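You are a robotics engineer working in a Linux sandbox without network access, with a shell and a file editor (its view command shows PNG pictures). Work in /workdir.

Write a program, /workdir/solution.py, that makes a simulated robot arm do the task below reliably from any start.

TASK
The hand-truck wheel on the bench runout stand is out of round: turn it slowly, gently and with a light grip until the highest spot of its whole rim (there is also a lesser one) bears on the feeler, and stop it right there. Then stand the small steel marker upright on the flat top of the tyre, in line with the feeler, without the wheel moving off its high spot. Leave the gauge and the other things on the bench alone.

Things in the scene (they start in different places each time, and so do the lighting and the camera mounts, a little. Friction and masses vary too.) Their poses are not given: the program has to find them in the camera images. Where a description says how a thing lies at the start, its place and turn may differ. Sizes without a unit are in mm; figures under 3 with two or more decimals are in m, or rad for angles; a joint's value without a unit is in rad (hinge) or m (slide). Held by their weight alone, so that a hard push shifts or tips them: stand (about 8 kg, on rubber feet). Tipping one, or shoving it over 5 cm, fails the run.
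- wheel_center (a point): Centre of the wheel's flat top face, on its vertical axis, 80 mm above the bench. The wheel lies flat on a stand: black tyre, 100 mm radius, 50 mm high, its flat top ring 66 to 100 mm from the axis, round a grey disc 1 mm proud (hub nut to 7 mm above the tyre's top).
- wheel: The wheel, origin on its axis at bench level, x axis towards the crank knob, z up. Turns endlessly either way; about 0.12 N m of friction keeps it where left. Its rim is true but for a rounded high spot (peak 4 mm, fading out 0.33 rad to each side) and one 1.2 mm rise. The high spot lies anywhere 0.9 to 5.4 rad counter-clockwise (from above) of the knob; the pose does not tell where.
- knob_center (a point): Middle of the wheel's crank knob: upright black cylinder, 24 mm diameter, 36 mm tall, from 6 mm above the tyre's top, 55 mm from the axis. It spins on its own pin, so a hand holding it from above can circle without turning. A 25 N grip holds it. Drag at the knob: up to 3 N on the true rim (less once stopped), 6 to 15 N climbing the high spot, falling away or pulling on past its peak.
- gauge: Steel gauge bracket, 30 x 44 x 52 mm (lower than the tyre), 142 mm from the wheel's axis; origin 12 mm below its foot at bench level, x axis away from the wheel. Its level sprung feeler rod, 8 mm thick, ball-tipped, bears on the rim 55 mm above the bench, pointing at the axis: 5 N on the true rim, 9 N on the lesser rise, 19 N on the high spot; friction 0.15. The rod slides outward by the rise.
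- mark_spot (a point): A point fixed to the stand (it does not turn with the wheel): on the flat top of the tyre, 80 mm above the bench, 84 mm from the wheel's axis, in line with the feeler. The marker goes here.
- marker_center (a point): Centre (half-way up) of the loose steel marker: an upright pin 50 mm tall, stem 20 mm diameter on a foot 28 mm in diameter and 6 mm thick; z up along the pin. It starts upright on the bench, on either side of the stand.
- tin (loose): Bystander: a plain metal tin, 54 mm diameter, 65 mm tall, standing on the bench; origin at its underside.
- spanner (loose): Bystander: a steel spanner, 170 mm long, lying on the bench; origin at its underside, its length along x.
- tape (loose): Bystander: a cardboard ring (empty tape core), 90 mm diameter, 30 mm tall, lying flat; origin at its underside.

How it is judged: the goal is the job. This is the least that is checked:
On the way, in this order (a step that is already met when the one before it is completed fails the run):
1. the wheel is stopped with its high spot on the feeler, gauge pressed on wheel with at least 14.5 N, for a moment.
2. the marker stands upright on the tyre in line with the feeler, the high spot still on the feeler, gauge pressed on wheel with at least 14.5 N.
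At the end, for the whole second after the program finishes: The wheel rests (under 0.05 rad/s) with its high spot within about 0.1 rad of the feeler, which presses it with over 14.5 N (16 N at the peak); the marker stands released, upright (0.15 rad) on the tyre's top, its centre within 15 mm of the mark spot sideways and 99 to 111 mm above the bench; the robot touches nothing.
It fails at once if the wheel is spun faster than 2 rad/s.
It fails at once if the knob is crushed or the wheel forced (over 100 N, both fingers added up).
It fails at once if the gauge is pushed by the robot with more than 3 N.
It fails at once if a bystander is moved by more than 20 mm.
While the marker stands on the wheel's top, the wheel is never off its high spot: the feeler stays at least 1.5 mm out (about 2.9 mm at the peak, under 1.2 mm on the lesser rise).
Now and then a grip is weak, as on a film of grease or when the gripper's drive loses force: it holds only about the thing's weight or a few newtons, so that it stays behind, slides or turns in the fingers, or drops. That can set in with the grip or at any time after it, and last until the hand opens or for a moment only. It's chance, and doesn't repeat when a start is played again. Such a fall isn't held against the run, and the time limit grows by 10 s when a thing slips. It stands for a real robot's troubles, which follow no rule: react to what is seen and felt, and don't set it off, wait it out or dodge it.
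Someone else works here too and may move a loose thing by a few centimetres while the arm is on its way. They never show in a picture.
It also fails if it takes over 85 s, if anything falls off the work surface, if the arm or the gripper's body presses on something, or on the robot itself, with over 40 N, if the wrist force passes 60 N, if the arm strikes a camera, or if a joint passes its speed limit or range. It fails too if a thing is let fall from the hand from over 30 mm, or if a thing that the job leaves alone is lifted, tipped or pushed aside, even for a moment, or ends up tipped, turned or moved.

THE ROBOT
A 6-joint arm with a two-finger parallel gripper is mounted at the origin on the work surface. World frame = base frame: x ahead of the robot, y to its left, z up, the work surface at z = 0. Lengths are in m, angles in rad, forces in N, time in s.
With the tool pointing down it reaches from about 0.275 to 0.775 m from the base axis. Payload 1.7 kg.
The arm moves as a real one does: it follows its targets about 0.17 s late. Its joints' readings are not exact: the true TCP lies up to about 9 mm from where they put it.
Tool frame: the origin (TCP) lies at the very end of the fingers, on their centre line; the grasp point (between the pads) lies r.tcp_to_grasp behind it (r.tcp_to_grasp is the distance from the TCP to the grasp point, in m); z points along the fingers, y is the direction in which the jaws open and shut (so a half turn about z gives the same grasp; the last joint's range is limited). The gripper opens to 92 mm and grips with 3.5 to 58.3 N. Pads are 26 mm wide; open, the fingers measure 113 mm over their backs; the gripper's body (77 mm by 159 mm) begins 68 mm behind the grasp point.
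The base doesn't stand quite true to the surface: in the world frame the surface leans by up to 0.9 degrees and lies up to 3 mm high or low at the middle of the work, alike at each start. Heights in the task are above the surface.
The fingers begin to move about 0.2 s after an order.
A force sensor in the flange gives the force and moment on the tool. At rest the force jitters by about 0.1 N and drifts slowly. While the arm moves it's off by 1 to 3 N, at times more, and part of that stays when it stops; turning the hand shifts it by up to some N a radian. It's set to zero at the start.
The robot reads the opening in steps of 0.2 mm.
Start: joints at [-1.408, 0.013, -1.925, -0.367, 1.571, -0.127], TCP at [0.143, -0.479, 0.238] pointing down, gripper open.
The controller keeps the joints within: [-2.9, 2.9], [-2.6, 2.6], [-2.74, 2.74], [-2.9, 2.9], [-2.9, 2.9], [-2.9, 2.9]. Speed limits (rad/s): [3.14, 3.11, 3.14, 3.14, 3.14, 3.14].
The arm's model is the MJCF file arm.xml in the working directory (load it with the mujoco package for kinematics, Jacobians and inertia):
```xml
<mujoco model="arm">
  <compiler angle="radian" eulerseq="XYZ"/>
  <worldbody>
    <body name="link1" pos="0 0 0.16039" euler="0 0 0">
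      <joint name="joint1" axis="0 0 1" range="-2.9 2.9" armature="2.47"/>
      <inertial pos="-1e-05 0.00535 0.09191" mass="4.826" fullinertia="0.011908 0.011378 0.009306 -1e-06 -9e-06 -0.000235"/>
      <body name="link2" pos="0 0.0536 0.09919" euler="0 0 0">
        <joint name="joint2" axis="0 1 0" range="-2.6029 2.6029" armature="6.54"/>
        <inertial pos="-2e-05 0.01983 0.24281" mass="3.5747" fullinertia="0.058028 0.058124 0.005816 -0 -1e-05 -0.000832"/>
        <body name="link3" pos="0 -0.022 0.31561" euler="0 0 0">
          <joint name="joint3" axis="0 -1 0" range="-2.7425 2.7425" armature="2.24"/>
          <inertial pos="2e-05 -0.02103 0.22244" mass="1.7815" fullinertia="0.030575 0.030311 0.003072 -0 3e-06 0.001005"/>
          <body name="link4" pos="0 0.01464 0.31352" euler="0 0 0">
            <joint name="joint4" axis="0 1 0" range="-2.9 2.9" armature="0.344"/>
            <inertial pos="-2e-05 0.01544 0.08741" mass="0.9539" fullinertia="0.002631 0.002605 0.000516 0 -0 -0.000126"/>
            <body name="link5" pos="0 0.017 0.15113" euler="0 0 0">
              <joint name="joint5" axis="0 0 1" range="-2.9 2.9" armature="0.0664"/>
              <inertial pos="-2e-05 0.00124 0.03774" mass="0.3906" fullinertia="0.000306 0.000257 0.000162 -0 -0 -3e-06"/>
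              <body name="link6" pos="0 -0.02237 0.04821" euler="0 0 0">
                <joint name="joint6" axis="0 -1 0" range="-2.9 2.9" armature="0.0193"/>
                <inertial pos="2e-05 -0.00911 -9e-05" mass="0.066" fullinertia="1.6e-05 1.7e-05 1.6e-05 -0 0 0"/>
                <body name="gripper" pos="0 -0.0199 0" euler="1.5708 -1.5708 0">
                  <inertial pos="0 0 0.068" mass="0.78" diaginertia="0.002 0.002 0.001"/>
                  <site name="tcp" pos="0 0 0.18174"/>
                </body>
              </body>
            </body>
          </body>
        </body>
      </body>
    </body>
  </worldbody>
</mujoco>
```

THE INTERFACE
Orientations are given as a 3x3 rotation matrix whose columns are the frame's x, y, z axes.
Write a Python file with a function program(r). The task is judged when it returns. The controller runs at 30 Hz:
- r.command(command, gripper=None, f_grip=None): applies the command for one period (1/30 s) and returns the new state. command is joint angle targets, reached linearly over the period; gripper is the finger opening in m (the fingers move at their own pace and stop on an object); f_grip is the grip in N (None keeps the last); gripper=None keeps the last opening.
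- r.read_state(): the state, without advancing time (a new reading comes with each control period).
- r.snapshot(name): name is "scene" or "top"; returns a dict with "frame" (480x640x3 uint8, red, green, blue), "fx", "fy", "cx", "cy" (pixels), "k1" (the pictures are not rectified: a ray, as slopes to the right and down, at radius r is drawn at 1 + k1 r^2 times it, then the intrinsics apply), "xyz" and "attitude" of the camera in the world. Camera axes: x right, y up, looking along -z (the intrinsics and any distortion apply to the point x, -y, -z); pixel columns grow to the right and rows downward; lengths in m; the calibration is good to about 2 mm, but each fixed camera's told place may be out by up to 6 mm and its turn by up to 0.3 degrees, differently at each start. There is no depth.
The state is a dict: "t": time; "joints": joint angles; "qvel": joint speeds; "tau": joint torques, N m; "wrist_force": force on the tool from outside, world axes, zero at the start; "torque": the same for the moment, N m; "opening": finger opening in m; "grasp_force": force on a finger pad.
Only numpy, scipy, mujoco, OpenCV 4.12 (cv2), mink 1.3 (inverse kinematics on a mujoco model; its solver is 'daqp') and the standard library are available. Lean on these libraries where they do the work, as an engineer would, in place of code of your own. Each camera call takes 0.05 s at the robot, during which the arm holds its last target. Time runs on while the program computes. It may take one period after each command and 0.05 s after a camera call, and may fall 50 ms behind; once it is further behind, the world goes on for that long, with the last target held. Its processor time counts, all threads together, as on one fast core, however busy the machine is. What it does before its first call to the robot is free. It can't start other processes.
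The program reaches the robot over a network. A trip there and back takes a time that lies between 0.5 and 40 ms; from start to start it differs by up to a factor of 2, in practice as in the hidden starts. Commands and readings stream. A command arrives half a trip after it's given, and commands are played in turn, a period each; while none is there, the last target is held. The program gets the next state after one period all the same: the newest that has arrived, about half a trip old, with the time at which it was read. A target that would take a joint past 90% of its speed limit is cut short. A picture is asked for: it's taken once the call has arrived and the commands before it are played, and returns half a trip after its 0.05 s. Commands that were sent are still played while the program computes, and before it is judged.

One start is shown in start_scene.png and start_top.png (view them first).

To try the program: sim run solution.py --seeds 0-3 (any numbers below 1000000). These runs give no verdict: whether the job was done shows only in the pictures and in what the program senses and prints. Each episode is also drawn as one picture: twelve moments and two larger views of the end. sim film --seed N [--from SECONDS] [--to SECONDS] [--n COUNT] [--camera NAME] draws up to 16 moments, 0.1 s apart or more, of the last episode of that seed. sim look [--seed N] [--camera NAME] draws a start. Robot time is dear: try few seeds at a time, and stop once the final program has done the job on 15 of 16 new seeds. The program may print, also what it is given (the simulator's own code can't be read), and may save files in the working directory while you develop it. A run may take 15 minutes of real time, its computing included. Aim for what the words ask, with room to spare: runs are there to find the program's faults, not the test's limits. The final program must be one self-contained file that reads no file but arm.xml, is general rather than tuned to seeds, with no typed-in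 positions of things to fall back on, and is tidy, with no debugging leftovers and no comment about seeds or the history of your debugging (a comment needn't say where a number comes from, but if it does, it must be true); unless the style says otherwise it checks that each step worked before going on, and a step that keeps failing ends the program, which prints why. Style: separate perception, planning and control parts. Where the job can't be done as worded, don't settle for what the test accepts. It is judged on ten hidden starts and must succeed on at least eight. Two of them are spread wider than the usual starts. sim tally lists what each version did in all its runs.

View /workdir/start_scene.png

View /workdir/start_top.png

```bash
cd /workdir; ls -la; cat arm.xml; sim --help; sim run --help; sim look --help; sim film --help; nproc; python -V
```

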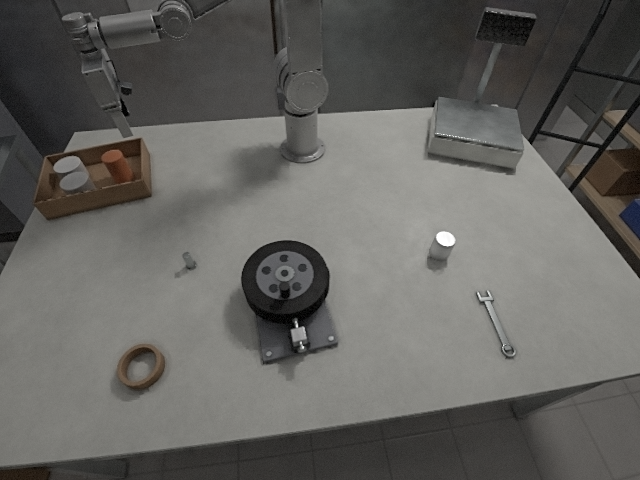

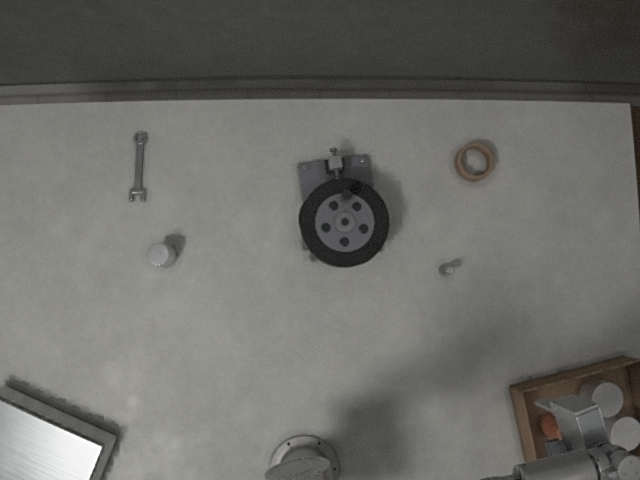

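```text
total 756
drwxr-xr-x  3 agent agent   4096 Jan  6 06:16 .
drwxr-xr-x 23 root  root    4096 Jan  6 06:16 ..
-rw-r--r--  1 agent agent   2080 Jan  1  1970 arm.xml
drwxr-xr-x  2 agent agent   4096 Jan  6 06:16 pics
-rw-r--r--  1 agent agent 382913 Jan  1  1970 start_scene.png
-rw-r--r--  1 agent agent 369179 Jan  1  1970 start_top.png
<mujoco model="arm">
  <compiler angle="radian" eulerseq="XYZ"/>
  <worldbody>
    <body name="link1" pos="0 0 0.16039" euler="0 0 0">
      <joint name="joint1" axis="0 0 1" range="-2.9 2.9" armature="2.47"/>
      <inertial pos="-1e-05 0.00535 0.09191" mass="4.826" fullinertia="0.011908 0.011378 0.009306 -1e-06 -9e-06 -0.000235"/>
      <body name="link2" pos="0 0.0536 0.09919" euler="0 0 0">
        <joint name="joint2" axis="0 1 0" range="-2.6029 2.6029" armature="6.54"/>
        <inertial pos="-2e-05 0.01983 0.24281" mass="3.5747" fullinertia="0.058028 0.058124 0.005816 -0 -1e-05 -0.000832"/>
        <body name="link3" pos="0 -0.022 0.31561" euler="0 0 0">
          <joint name="joint3" axis="0 -1 0" range="-2.7425 2.7425" armature="2.24"/>
          <inertial pos="2e-05 -0.02103 0.22244" mass="1.7815" fullinertia="0.030575 0.030311 0.003072 -0 3e-06 0.001005"/>
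          <body name="link4" pos="0 0.01464 0.31352" euler="0 0 0">
            <joint name="joint4" axis="0 1 0" range="-2.9 2.9" armature="0.344"/>
            <inertial pos="-2e-05 0.01544 0.08741" mass="0.9539" fullinertia="0.002631 0.002605 0.000516 0 -0 -0.000126"/>
            <body name="link5" pos="0 0.017 0.15113" euler="0 0 0">
              <joint name="joint5" axis="0 0 1" range="-2.9 2.9" armature="0.0664"/>
              <inertial pos="-2e-05 0.00124 0.03774" mass="0.3906" fullinertia="0.000306 0.000257 0.000162 -0 -0 -3e-06"/>
              <body name="link6" pos="0 -0.02237 0.04821" euler="0 0 0">
                <joint name="joint6" axis="0 -1 0" range="-2.9 2.9" armature="0.0193"/>
                <inertial pos="2e-05 -0.00911 -9e-05" mass="0.066" fullinertia="1.6e-05 1.7e-05 1.6e-05 -0 0 0"/>
                <body name="gripper" pos="0 -0.0199 0" euler="1.5708 -1.5708 0">
                  <inertial pos="0 0 0.068" mass="0.78" diaginertia="0.002 0.002 0.001"/>
                  <site name="tcp" pos="0 0 0.18174"/>
                </body>
              </body>
            </body>
          </body>
        </body>
      </body>
    </body>
  </worldbody>
</mujoco>usage: sim [-h] {run,look,film,tally} ...

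positional arguments:
  {run,look,film,tally}

options:
  -h, --help            show this help message and exit
usage: sim run [-h] [--seeds SEEDS] [--film] program

positional arguments:
  program

options:
  -h, --help     show this help message and exit
  --seeds SEEDS
  --film
usage: sim look [-h] [--seed SEED] [--camera CAMERA]

options:
  -h, --help       show this help message and exit
  --seed SEED
  --camera CAMERA
usage: sim film [-h] [--seed SEED] [--from START] [--to STOP] [--n N]
                [--camera CAMERA]

options:
  -h, --help       show this help message and exit
  --seed SEED
  --from START
  --to STOP
  --n N
  --camera CAMERA
4
Python 3.13.15
```

```bash
cd /workdir; sim look --seed 1; sim look --seed 2 --camera top; ls pics; mkdir -p dev data
cat > dev/snap.py <<'E'
import numpy as np, pickle, time, os
def program(r):
    out={'state':r.read_state(),'t2g':r.tcp_to_grasp}
    for n in ('scene','top'):
        out[n]=[r.snapshot(n) for _ in range(3)]
    k=len(os.listdir('data'))
    pickle.dump(out,open(f'data/s{k}.pkl','wb'))
    print(k,out['state'],out['t2g'],dir(r))
    for n in ('scene','top'): print({a:b for a,b in out[n][0].items() if a!='frame'})
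E
sim run dev/snap.py --seeds 0-1; ls data pics
```

```text
picture: /workdir/pics/look_1.png
picture: /workdir/pics/look_2.png
look_1.png
look_2.png
seed 0: ran (1.83 s)
  peaks (forces smoothed over 0.04 s; joint_speed as a share of its limit): {'wrist_N': 0.04, 'joint_speed': 0.0}
  printed:
    1 {'t': 0.0, 'joints': array([-1.40781787,  0.0132864 , -1.92598024, -0.36719761,  1.57079809,
           -0.12683535]), 'qvel': array([ 1.34192484e-03, -4.20941822e-04, -2.29352142e-03, -9.71695750e-05,
           -1.48177581e-03,  2.89211425e-04]), 'tau': array([ 1.66879227e-01, -1.70900153e+01,  1.55082112e+01, -3.23302732e+00,
           -4.36330513e-03,  2.58666634e-02]), 'wrist_force': array([0., 0., 0.]), 'torque': array([-4.18735953e-05, -5.89174864e-04,  3.56398003e-04]), 'grasp_force': 0.0, 'opening': 0.09196} 0.0115 ['MotionError', '__class__', '__delattr__', '__dict__', '__dir__', '__doc__', '__eq__', '__format__', '__ge__', '__getattribute__', '__getstate__', '__gt__', '__hash__', '__init__', '__init_subclass__', '__le__', '__lt__', '__module__', '__ne__', '__new__', '__reduce__', '__reduce_ex__', '__repr__', '__setattr__', '__sizeof__', '__str__', '__subclasshook__', '__weakref__', 'command', 'read_state', 'snapshot', 'tcp_to_grasp']
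    {'fx': 338.8640075219926, 'fy': 338.8640075219926, 'cx': 319.97780358612863, 'cy': 240.40103537625805, 'k1': -0.04468042630379825, 'xyz': array([ 1.00305202, -0.1085589 ,  0.73150245]), 'attitude': array([[ 0.13558935, -0.78848158,  0.59992694],
           [ 0.99069331,  0.10060803, -0.09167763],
           [ 0.01192866,  0.60677411,  0.7947848 ]])}
    {'fx': 526.9190249457678, 'fy': 526.9190249457678, 'cx': 318.0155088552007, 'cy': 240.23319001682498, 'k1': -0.09714522982830924, 'xyz': array([ 0.44589501, -0.03928642,  1.23909679]), 'attitude': array([[ 0.01104254,  0.99788057, -0.06412819],
           [-0.99990209,  0.01046819, -0.00928542],
           [-0.00859443,  0.06422445,  0.99789847]])}
seed 1: ran (1.79 s)
  peaks (forces smoothed over 0.04 s; joint_speed as a share of its limit): {'wrist_N': 0.04, 'joint_speed': 0.0}
  printed:
    0 {'t': 0.0, 'joints': array([-1.40780141,  0.01330148, -1.92600318, -0.36721398,  1.57080274,
           -0.12679183]), 'qvel': array([-6.29049614e-05,  5.69365211e-04, -1.99389544e-03,  6.63773131e-04,
            2.42742701e-03,  2.06178402e-03]), 'tau': array([  0.18082743, -17.17436001,  15.54004589,  -3.22347519,
             0.06671365,   0.06003595]), 'wrist_force': array([0., 0., 0.]), 'torque': array([0.00682887, 0.00455232, 0.00257319]), 'grasp_force': 0.0, 'opening': 0.09196} 0.0115 ['MotionError', '__class__', '__delattr__', '__dict__', '__dir__', '__doc__', '__eq__', '__format__', '__ge__', '__getattribute__', '__getstate__', '__gt__', '__hash__', '__init__', '__init_subclass__', '__le__', '__lt__', '__module__', '__ne__', '__new__', '__reduce__', '__reduce_ex__', '__repr__', '__setattr__', '__sizeof__', '__str__', '__subclasshook__', '__weakref__', 'command', 'read_state', 'snapshot', 'tcp_to_grasp']
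    {'fx': 338.8640075219926, 'fy': 338.8640075219926, 'cx': 319.97780358612863, 'cy': 240.40103537625805, 'k1': -0.04468042630379825, 'xyz': array([ 0.98721091, -0.08781555,  0.73230426]), 'attitude': array([[ 0.12213092, -0.81799692,  0.56210772],
           [ 0.99250441,  0.10314508, -0.0655446 ],
           [-0.00436336,  0.56589941,  0.82446275]])}
    {'fx': 526.9190249457678, 'fy': 526.9190249457678, 'cx': 318.0155088552007, 'cy': 240.23319001682498, 'k1': -0.09714522982830924, 'xyz': array([ 0.44502043, -0.01847316,  1.22115231]), 'attitude': array([[ 0.01458288,  0.99764318, -0.06704794],
           [-0.99974348,  0.01571003,  0.0163147 ],
           [ 0.01732958,  0.06679282,  0.99761636]])}
2 run
data:
s0.pkl
s1.pkl

pics:
look_1.png
look_2.png
```

View /workdir/pics/look_1.png

View /workdir/pics/look_2.png

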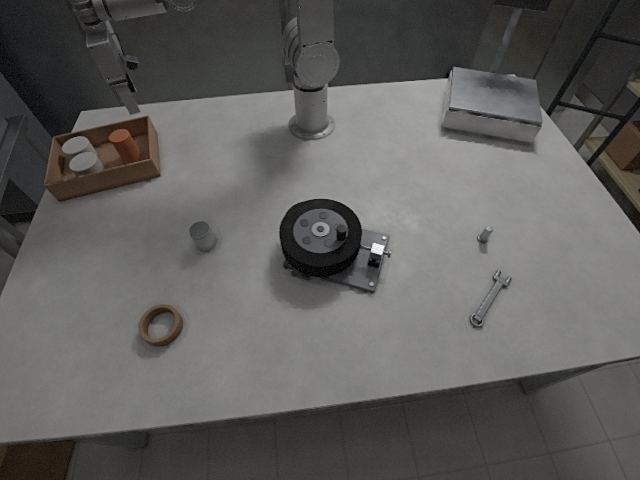

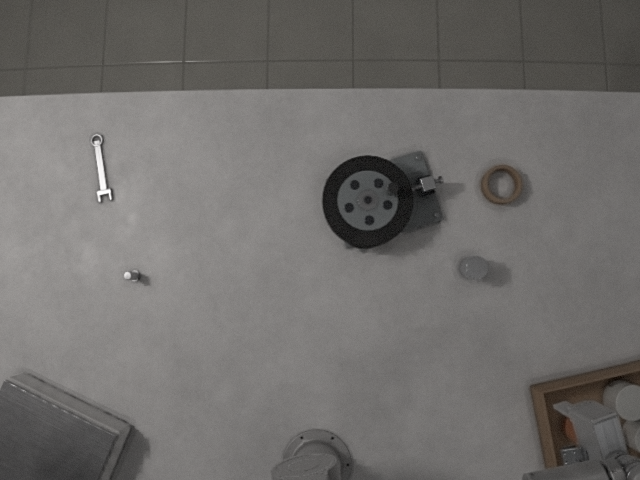

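```bash
cd /workdir; rm data/*; cat > dev/snap.py <<'E'
import numpy as np, pickle
def program(r):
    out={}
    for n in ('scene','top'):
        out[n]=[r.snapshot(n) for _ in range(3)]
    k=int(out['top'][0]['xyz'][0]*1e7)
    pickle.dump(out,open(f'data/k{k}.pkl','wb'))
    print(k)
E
sim run dev/snap.py --seeds 0-19 > dev/snap.log; python - <<'E'
import re,os
t=open('dev/snap.log').read()
for s,k in re.findall(r'seed (\d+):.*?printed:\s+(\d+)',t,re.S): os.rename(f'data/k{k}.pkl',f'data/s{s}.pkl')
import pickle,cv2,numpy as np
for n in('top','scene'):
    ims=[]
    for s in range(20):
        d=pickle.load(open(f'data/s{s}.pkl','rb'))
        im=d[n][0]['frame'][...,::-1].copy()
        im=im[80:340,60:580] if n=='top' else im[160:420,60:580]
        im=im.copy();cv2.putText(im,str(s),(5,20),0,.6,(0,255,255))
        ims.append(im)
    cv2.imwrite(f'pics/all_{n}.png',np.vstack([np.hstack(ims[i:i+4]) for i in range(0,20,4)]))
E
```

View /workdir/pics/all_top.png

View /workdir/pics/all_scene.png

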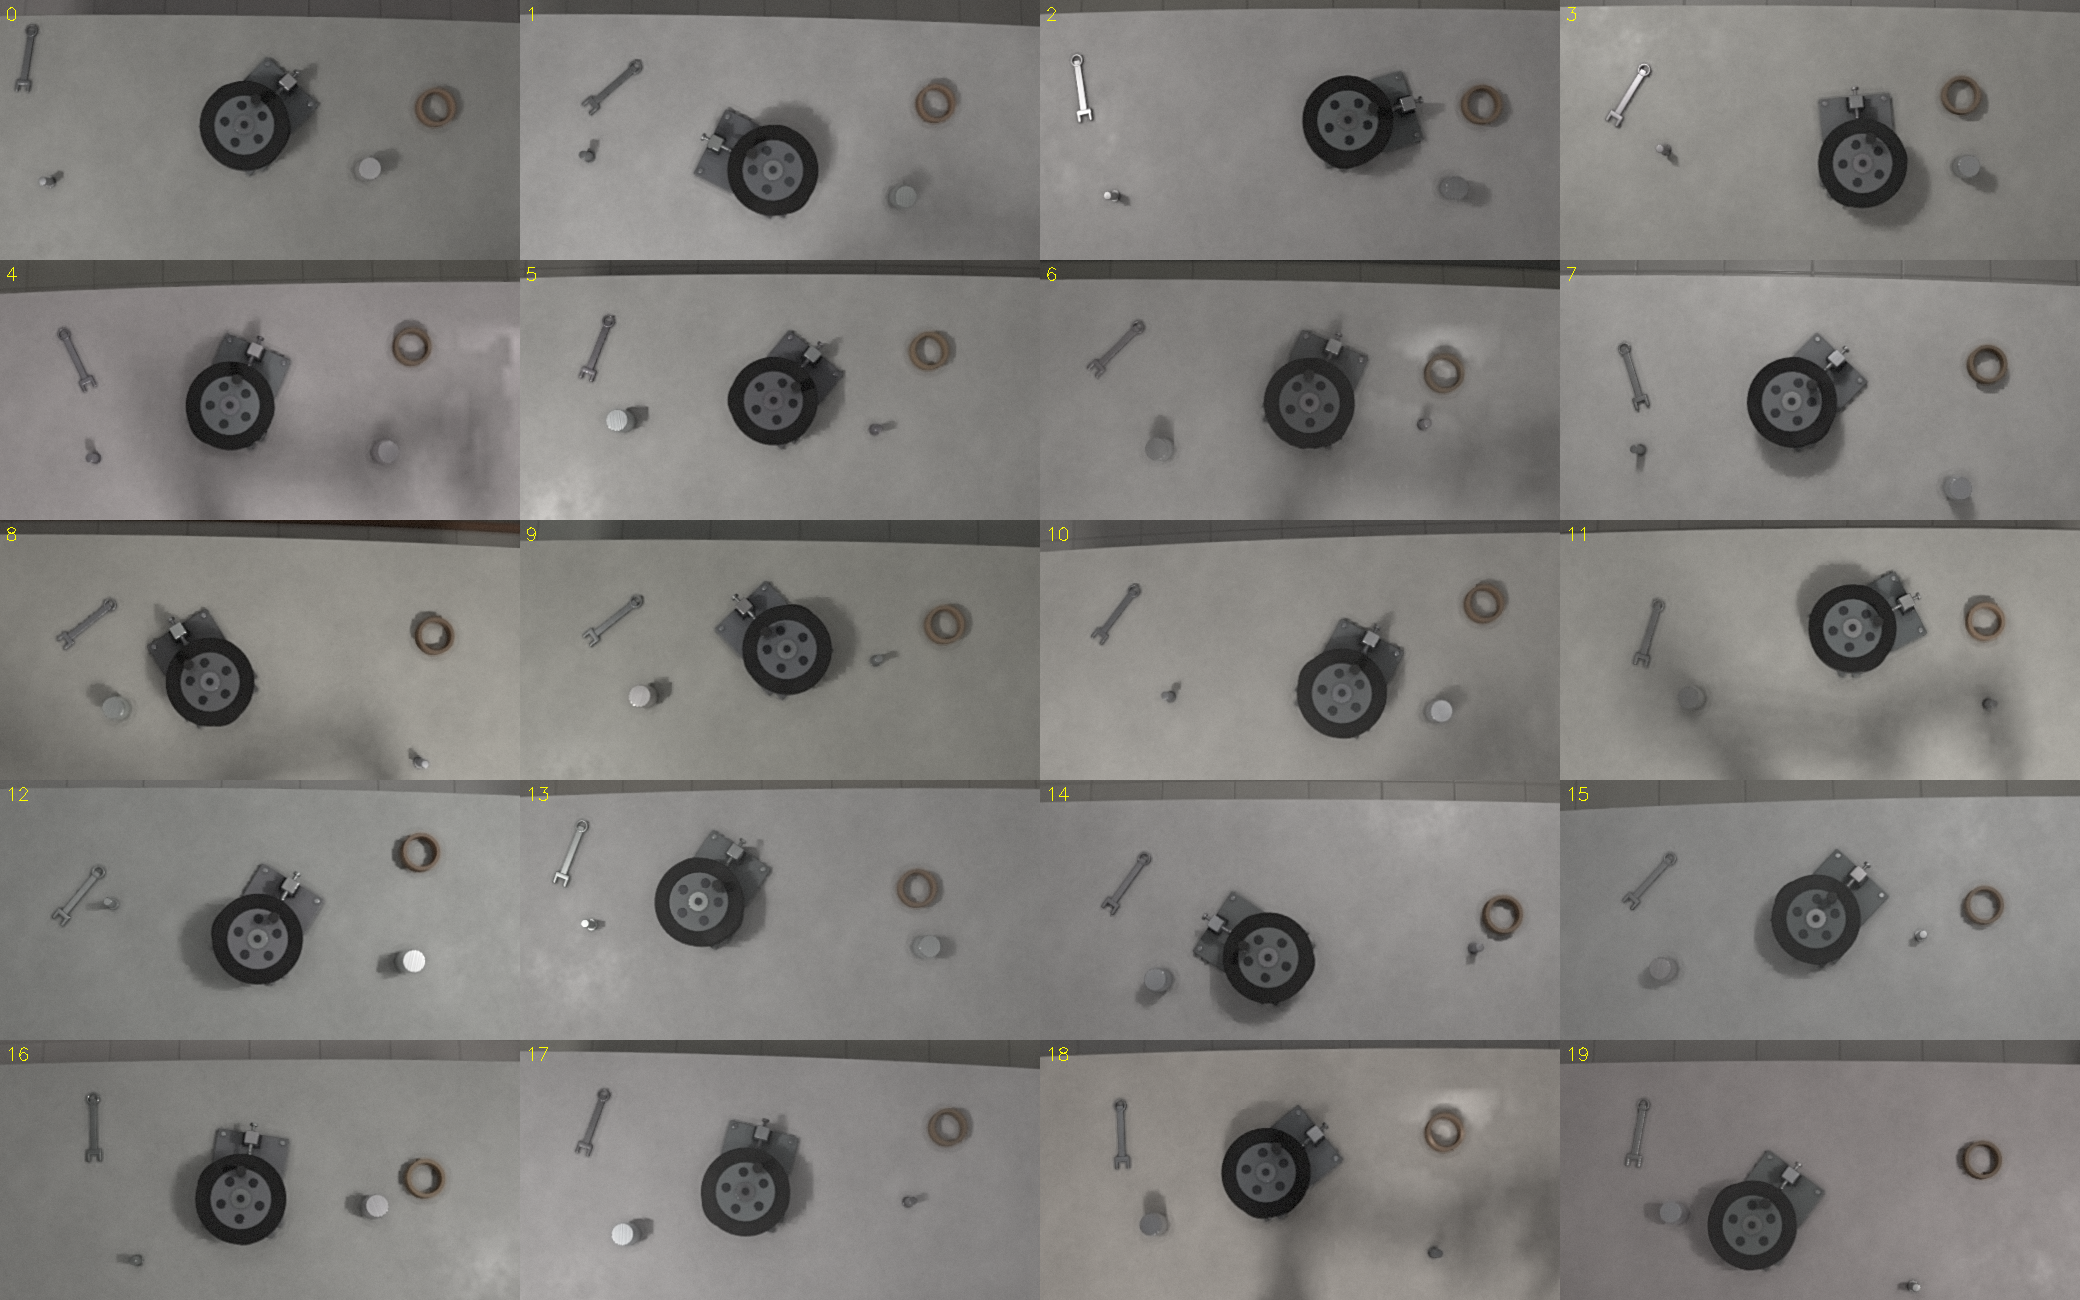

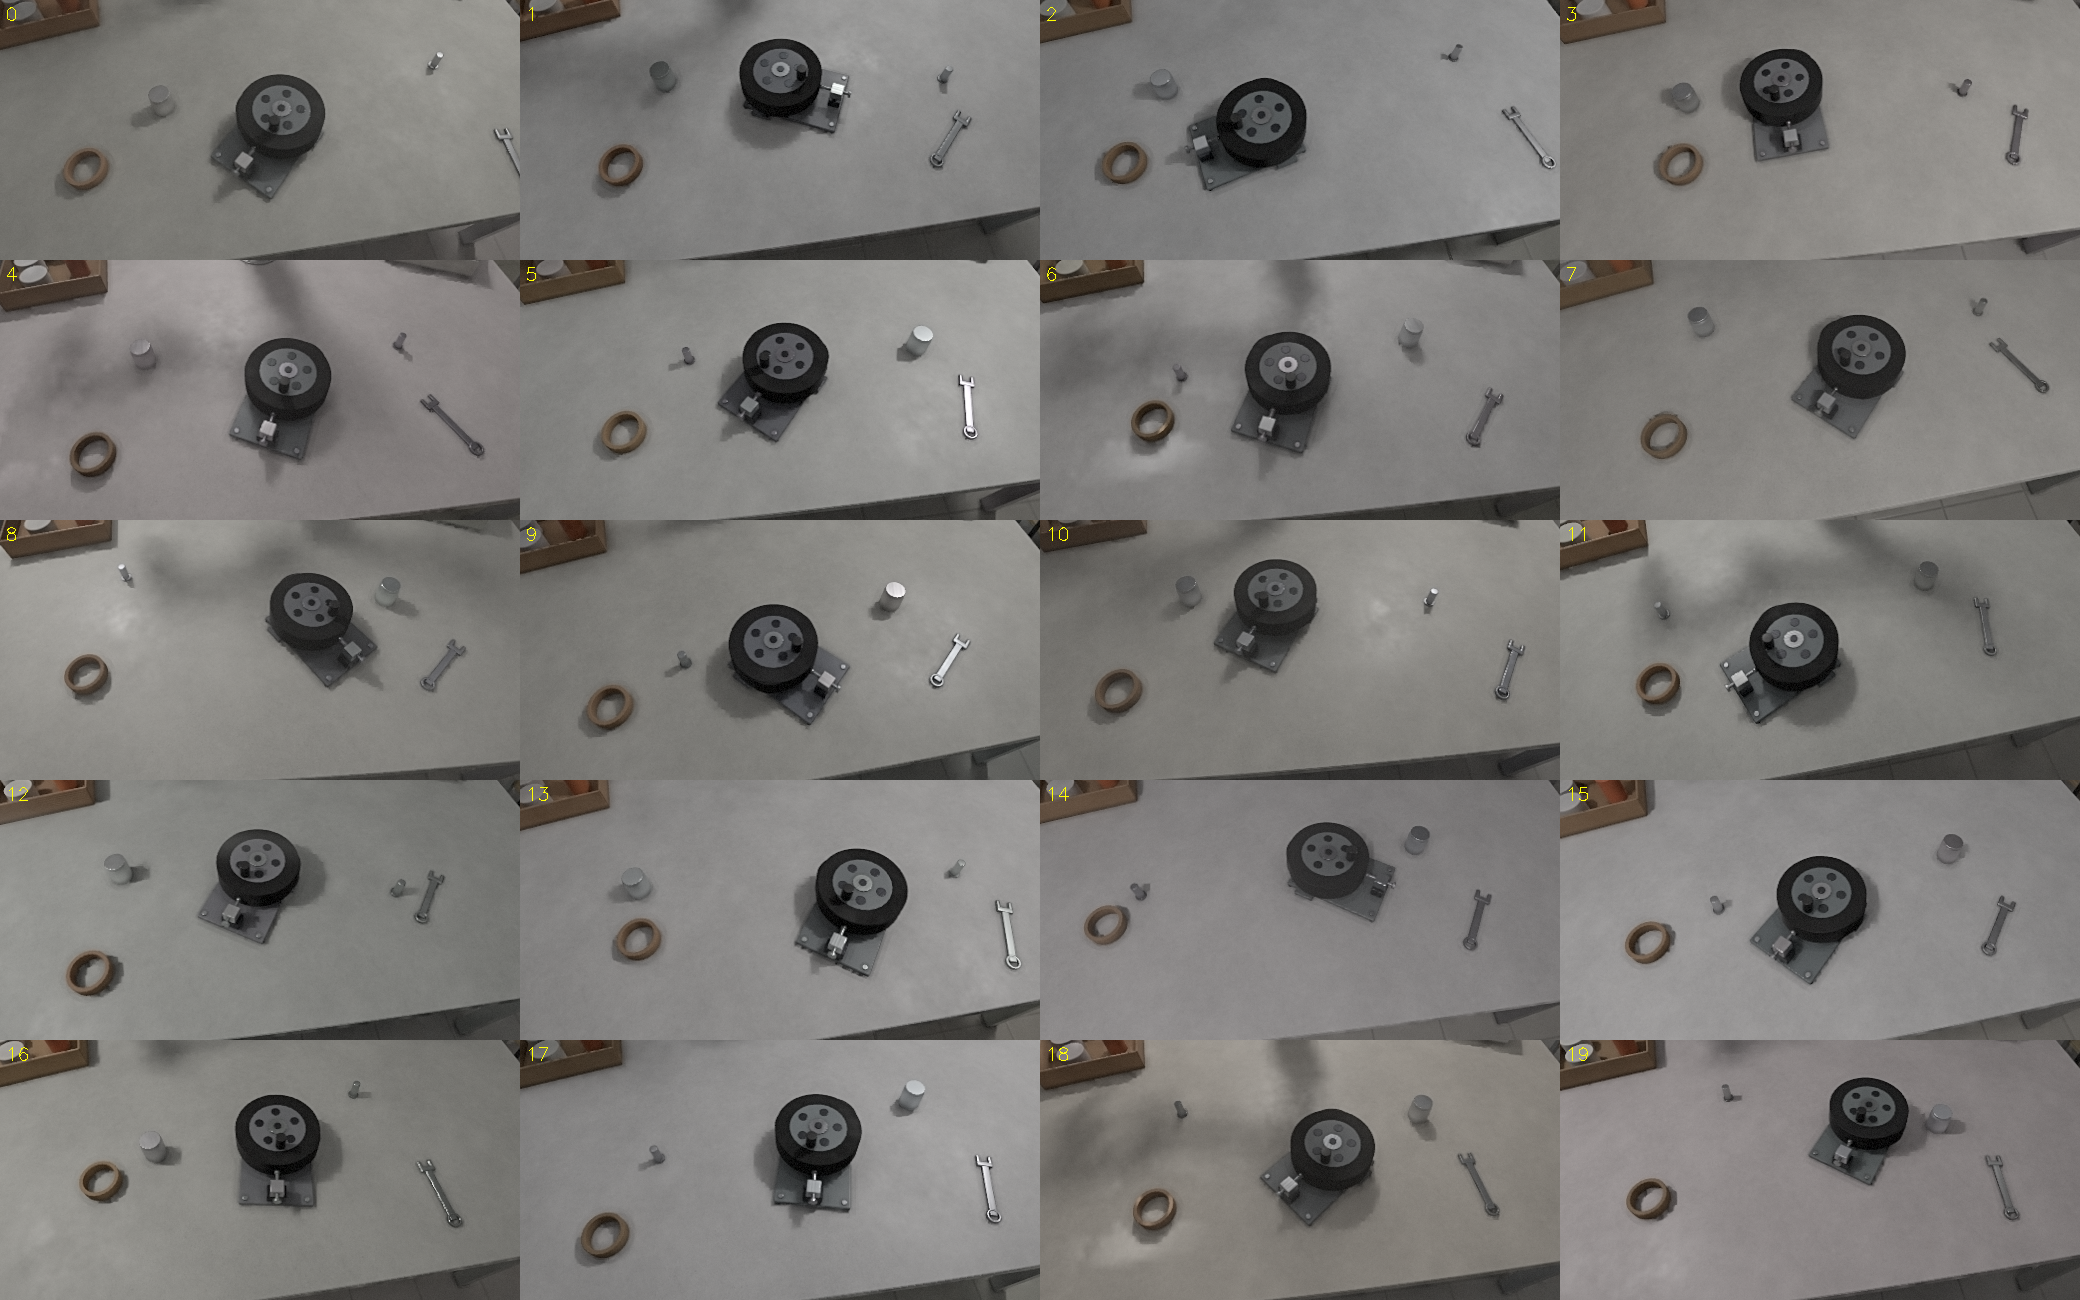

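```bash
cd /workdir; cat > dev/common.py <<'E'
import pickle,cv2,numpy as np
def load(s): return pickle.load(open(f'/workdir/data/s{s}.pkl','rb'))
def proj(c,P):
    p=(np.asarray(P)-c['xyz'])@c['attitude']
    x=p[...,0]/-p[...,2]; y=p[...,1]/p[...,2]
    k=1+c['k1']*(x*x+y*y)
    return np.stack([c['fx']*x*k+c['cx'],c['fy']*y*k+c['cy']],-1)
def ortho(c,im,cx,cy,z,half,res):
    g=np.arange(-half,half,res)
    X,Y=np.meshgrid(cx-g,cy-g,indexing='ij')
    uv=proj(c,np.stack([X,Y,np.full_like(X,z)],-1)).astype(np.float32)
    return cv2.remap(im,uv[...,0],uv[...,1],cv2.INTER_CUBIC)
def avg(l): return np.mean([c['frame'] for c in l],0).astype(np.float32)
E
python - <<'E'
import sys; sys.path.insert(0,'dev')
from common import *
rows=[]
for s in (0,1,6,14):
    d=load(s); c=d['top'][0]; im=avg(d['top'])
    o=ortho(c,im.mean(2),0.5,0,0.08,0.3,0.002)
    k=np.zeros((101,101),np.float32); cv2.circle(k,(50,50),49,1,-1); cv2.circle(k,(50,50),34,0,-1)
    f=cv2.filter2D(o,-1,k); i,j=np.unravel_index(f[:220].argmin(),f[:220].shape)
    x,y=0.8-i*.002,0.3-j*.002; print(x,y, np.std(d['top'][0]['frame'].astype(float)-d['top'][1]['frame']))
    rows.append(np.vstack([ortho(d[n][0],avg(d[n]),x,y,.08,.2,.0008) for n in('top','scene')]))
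cv2.imwrite('pics/z.png',np.clip(np.hstack(rows)[...,::-1]*1.7,0,255))
E
```

View /workdir/pics/z.png

```text
0.6000000000000001 0.0040000000000000036 2.8905648886262134
0.502 -0.026000000000000023 2.9163017800376707
0.5740000000000001 -0.062 3.4667215497325015
0.49600000000000005 0.06 2.816304563582705
[ WARN:0@0.871] global loadsave.cpp:1063 imwrite_ Unsupported depth image for selected encoder is fallbacked to CV_8U.
```

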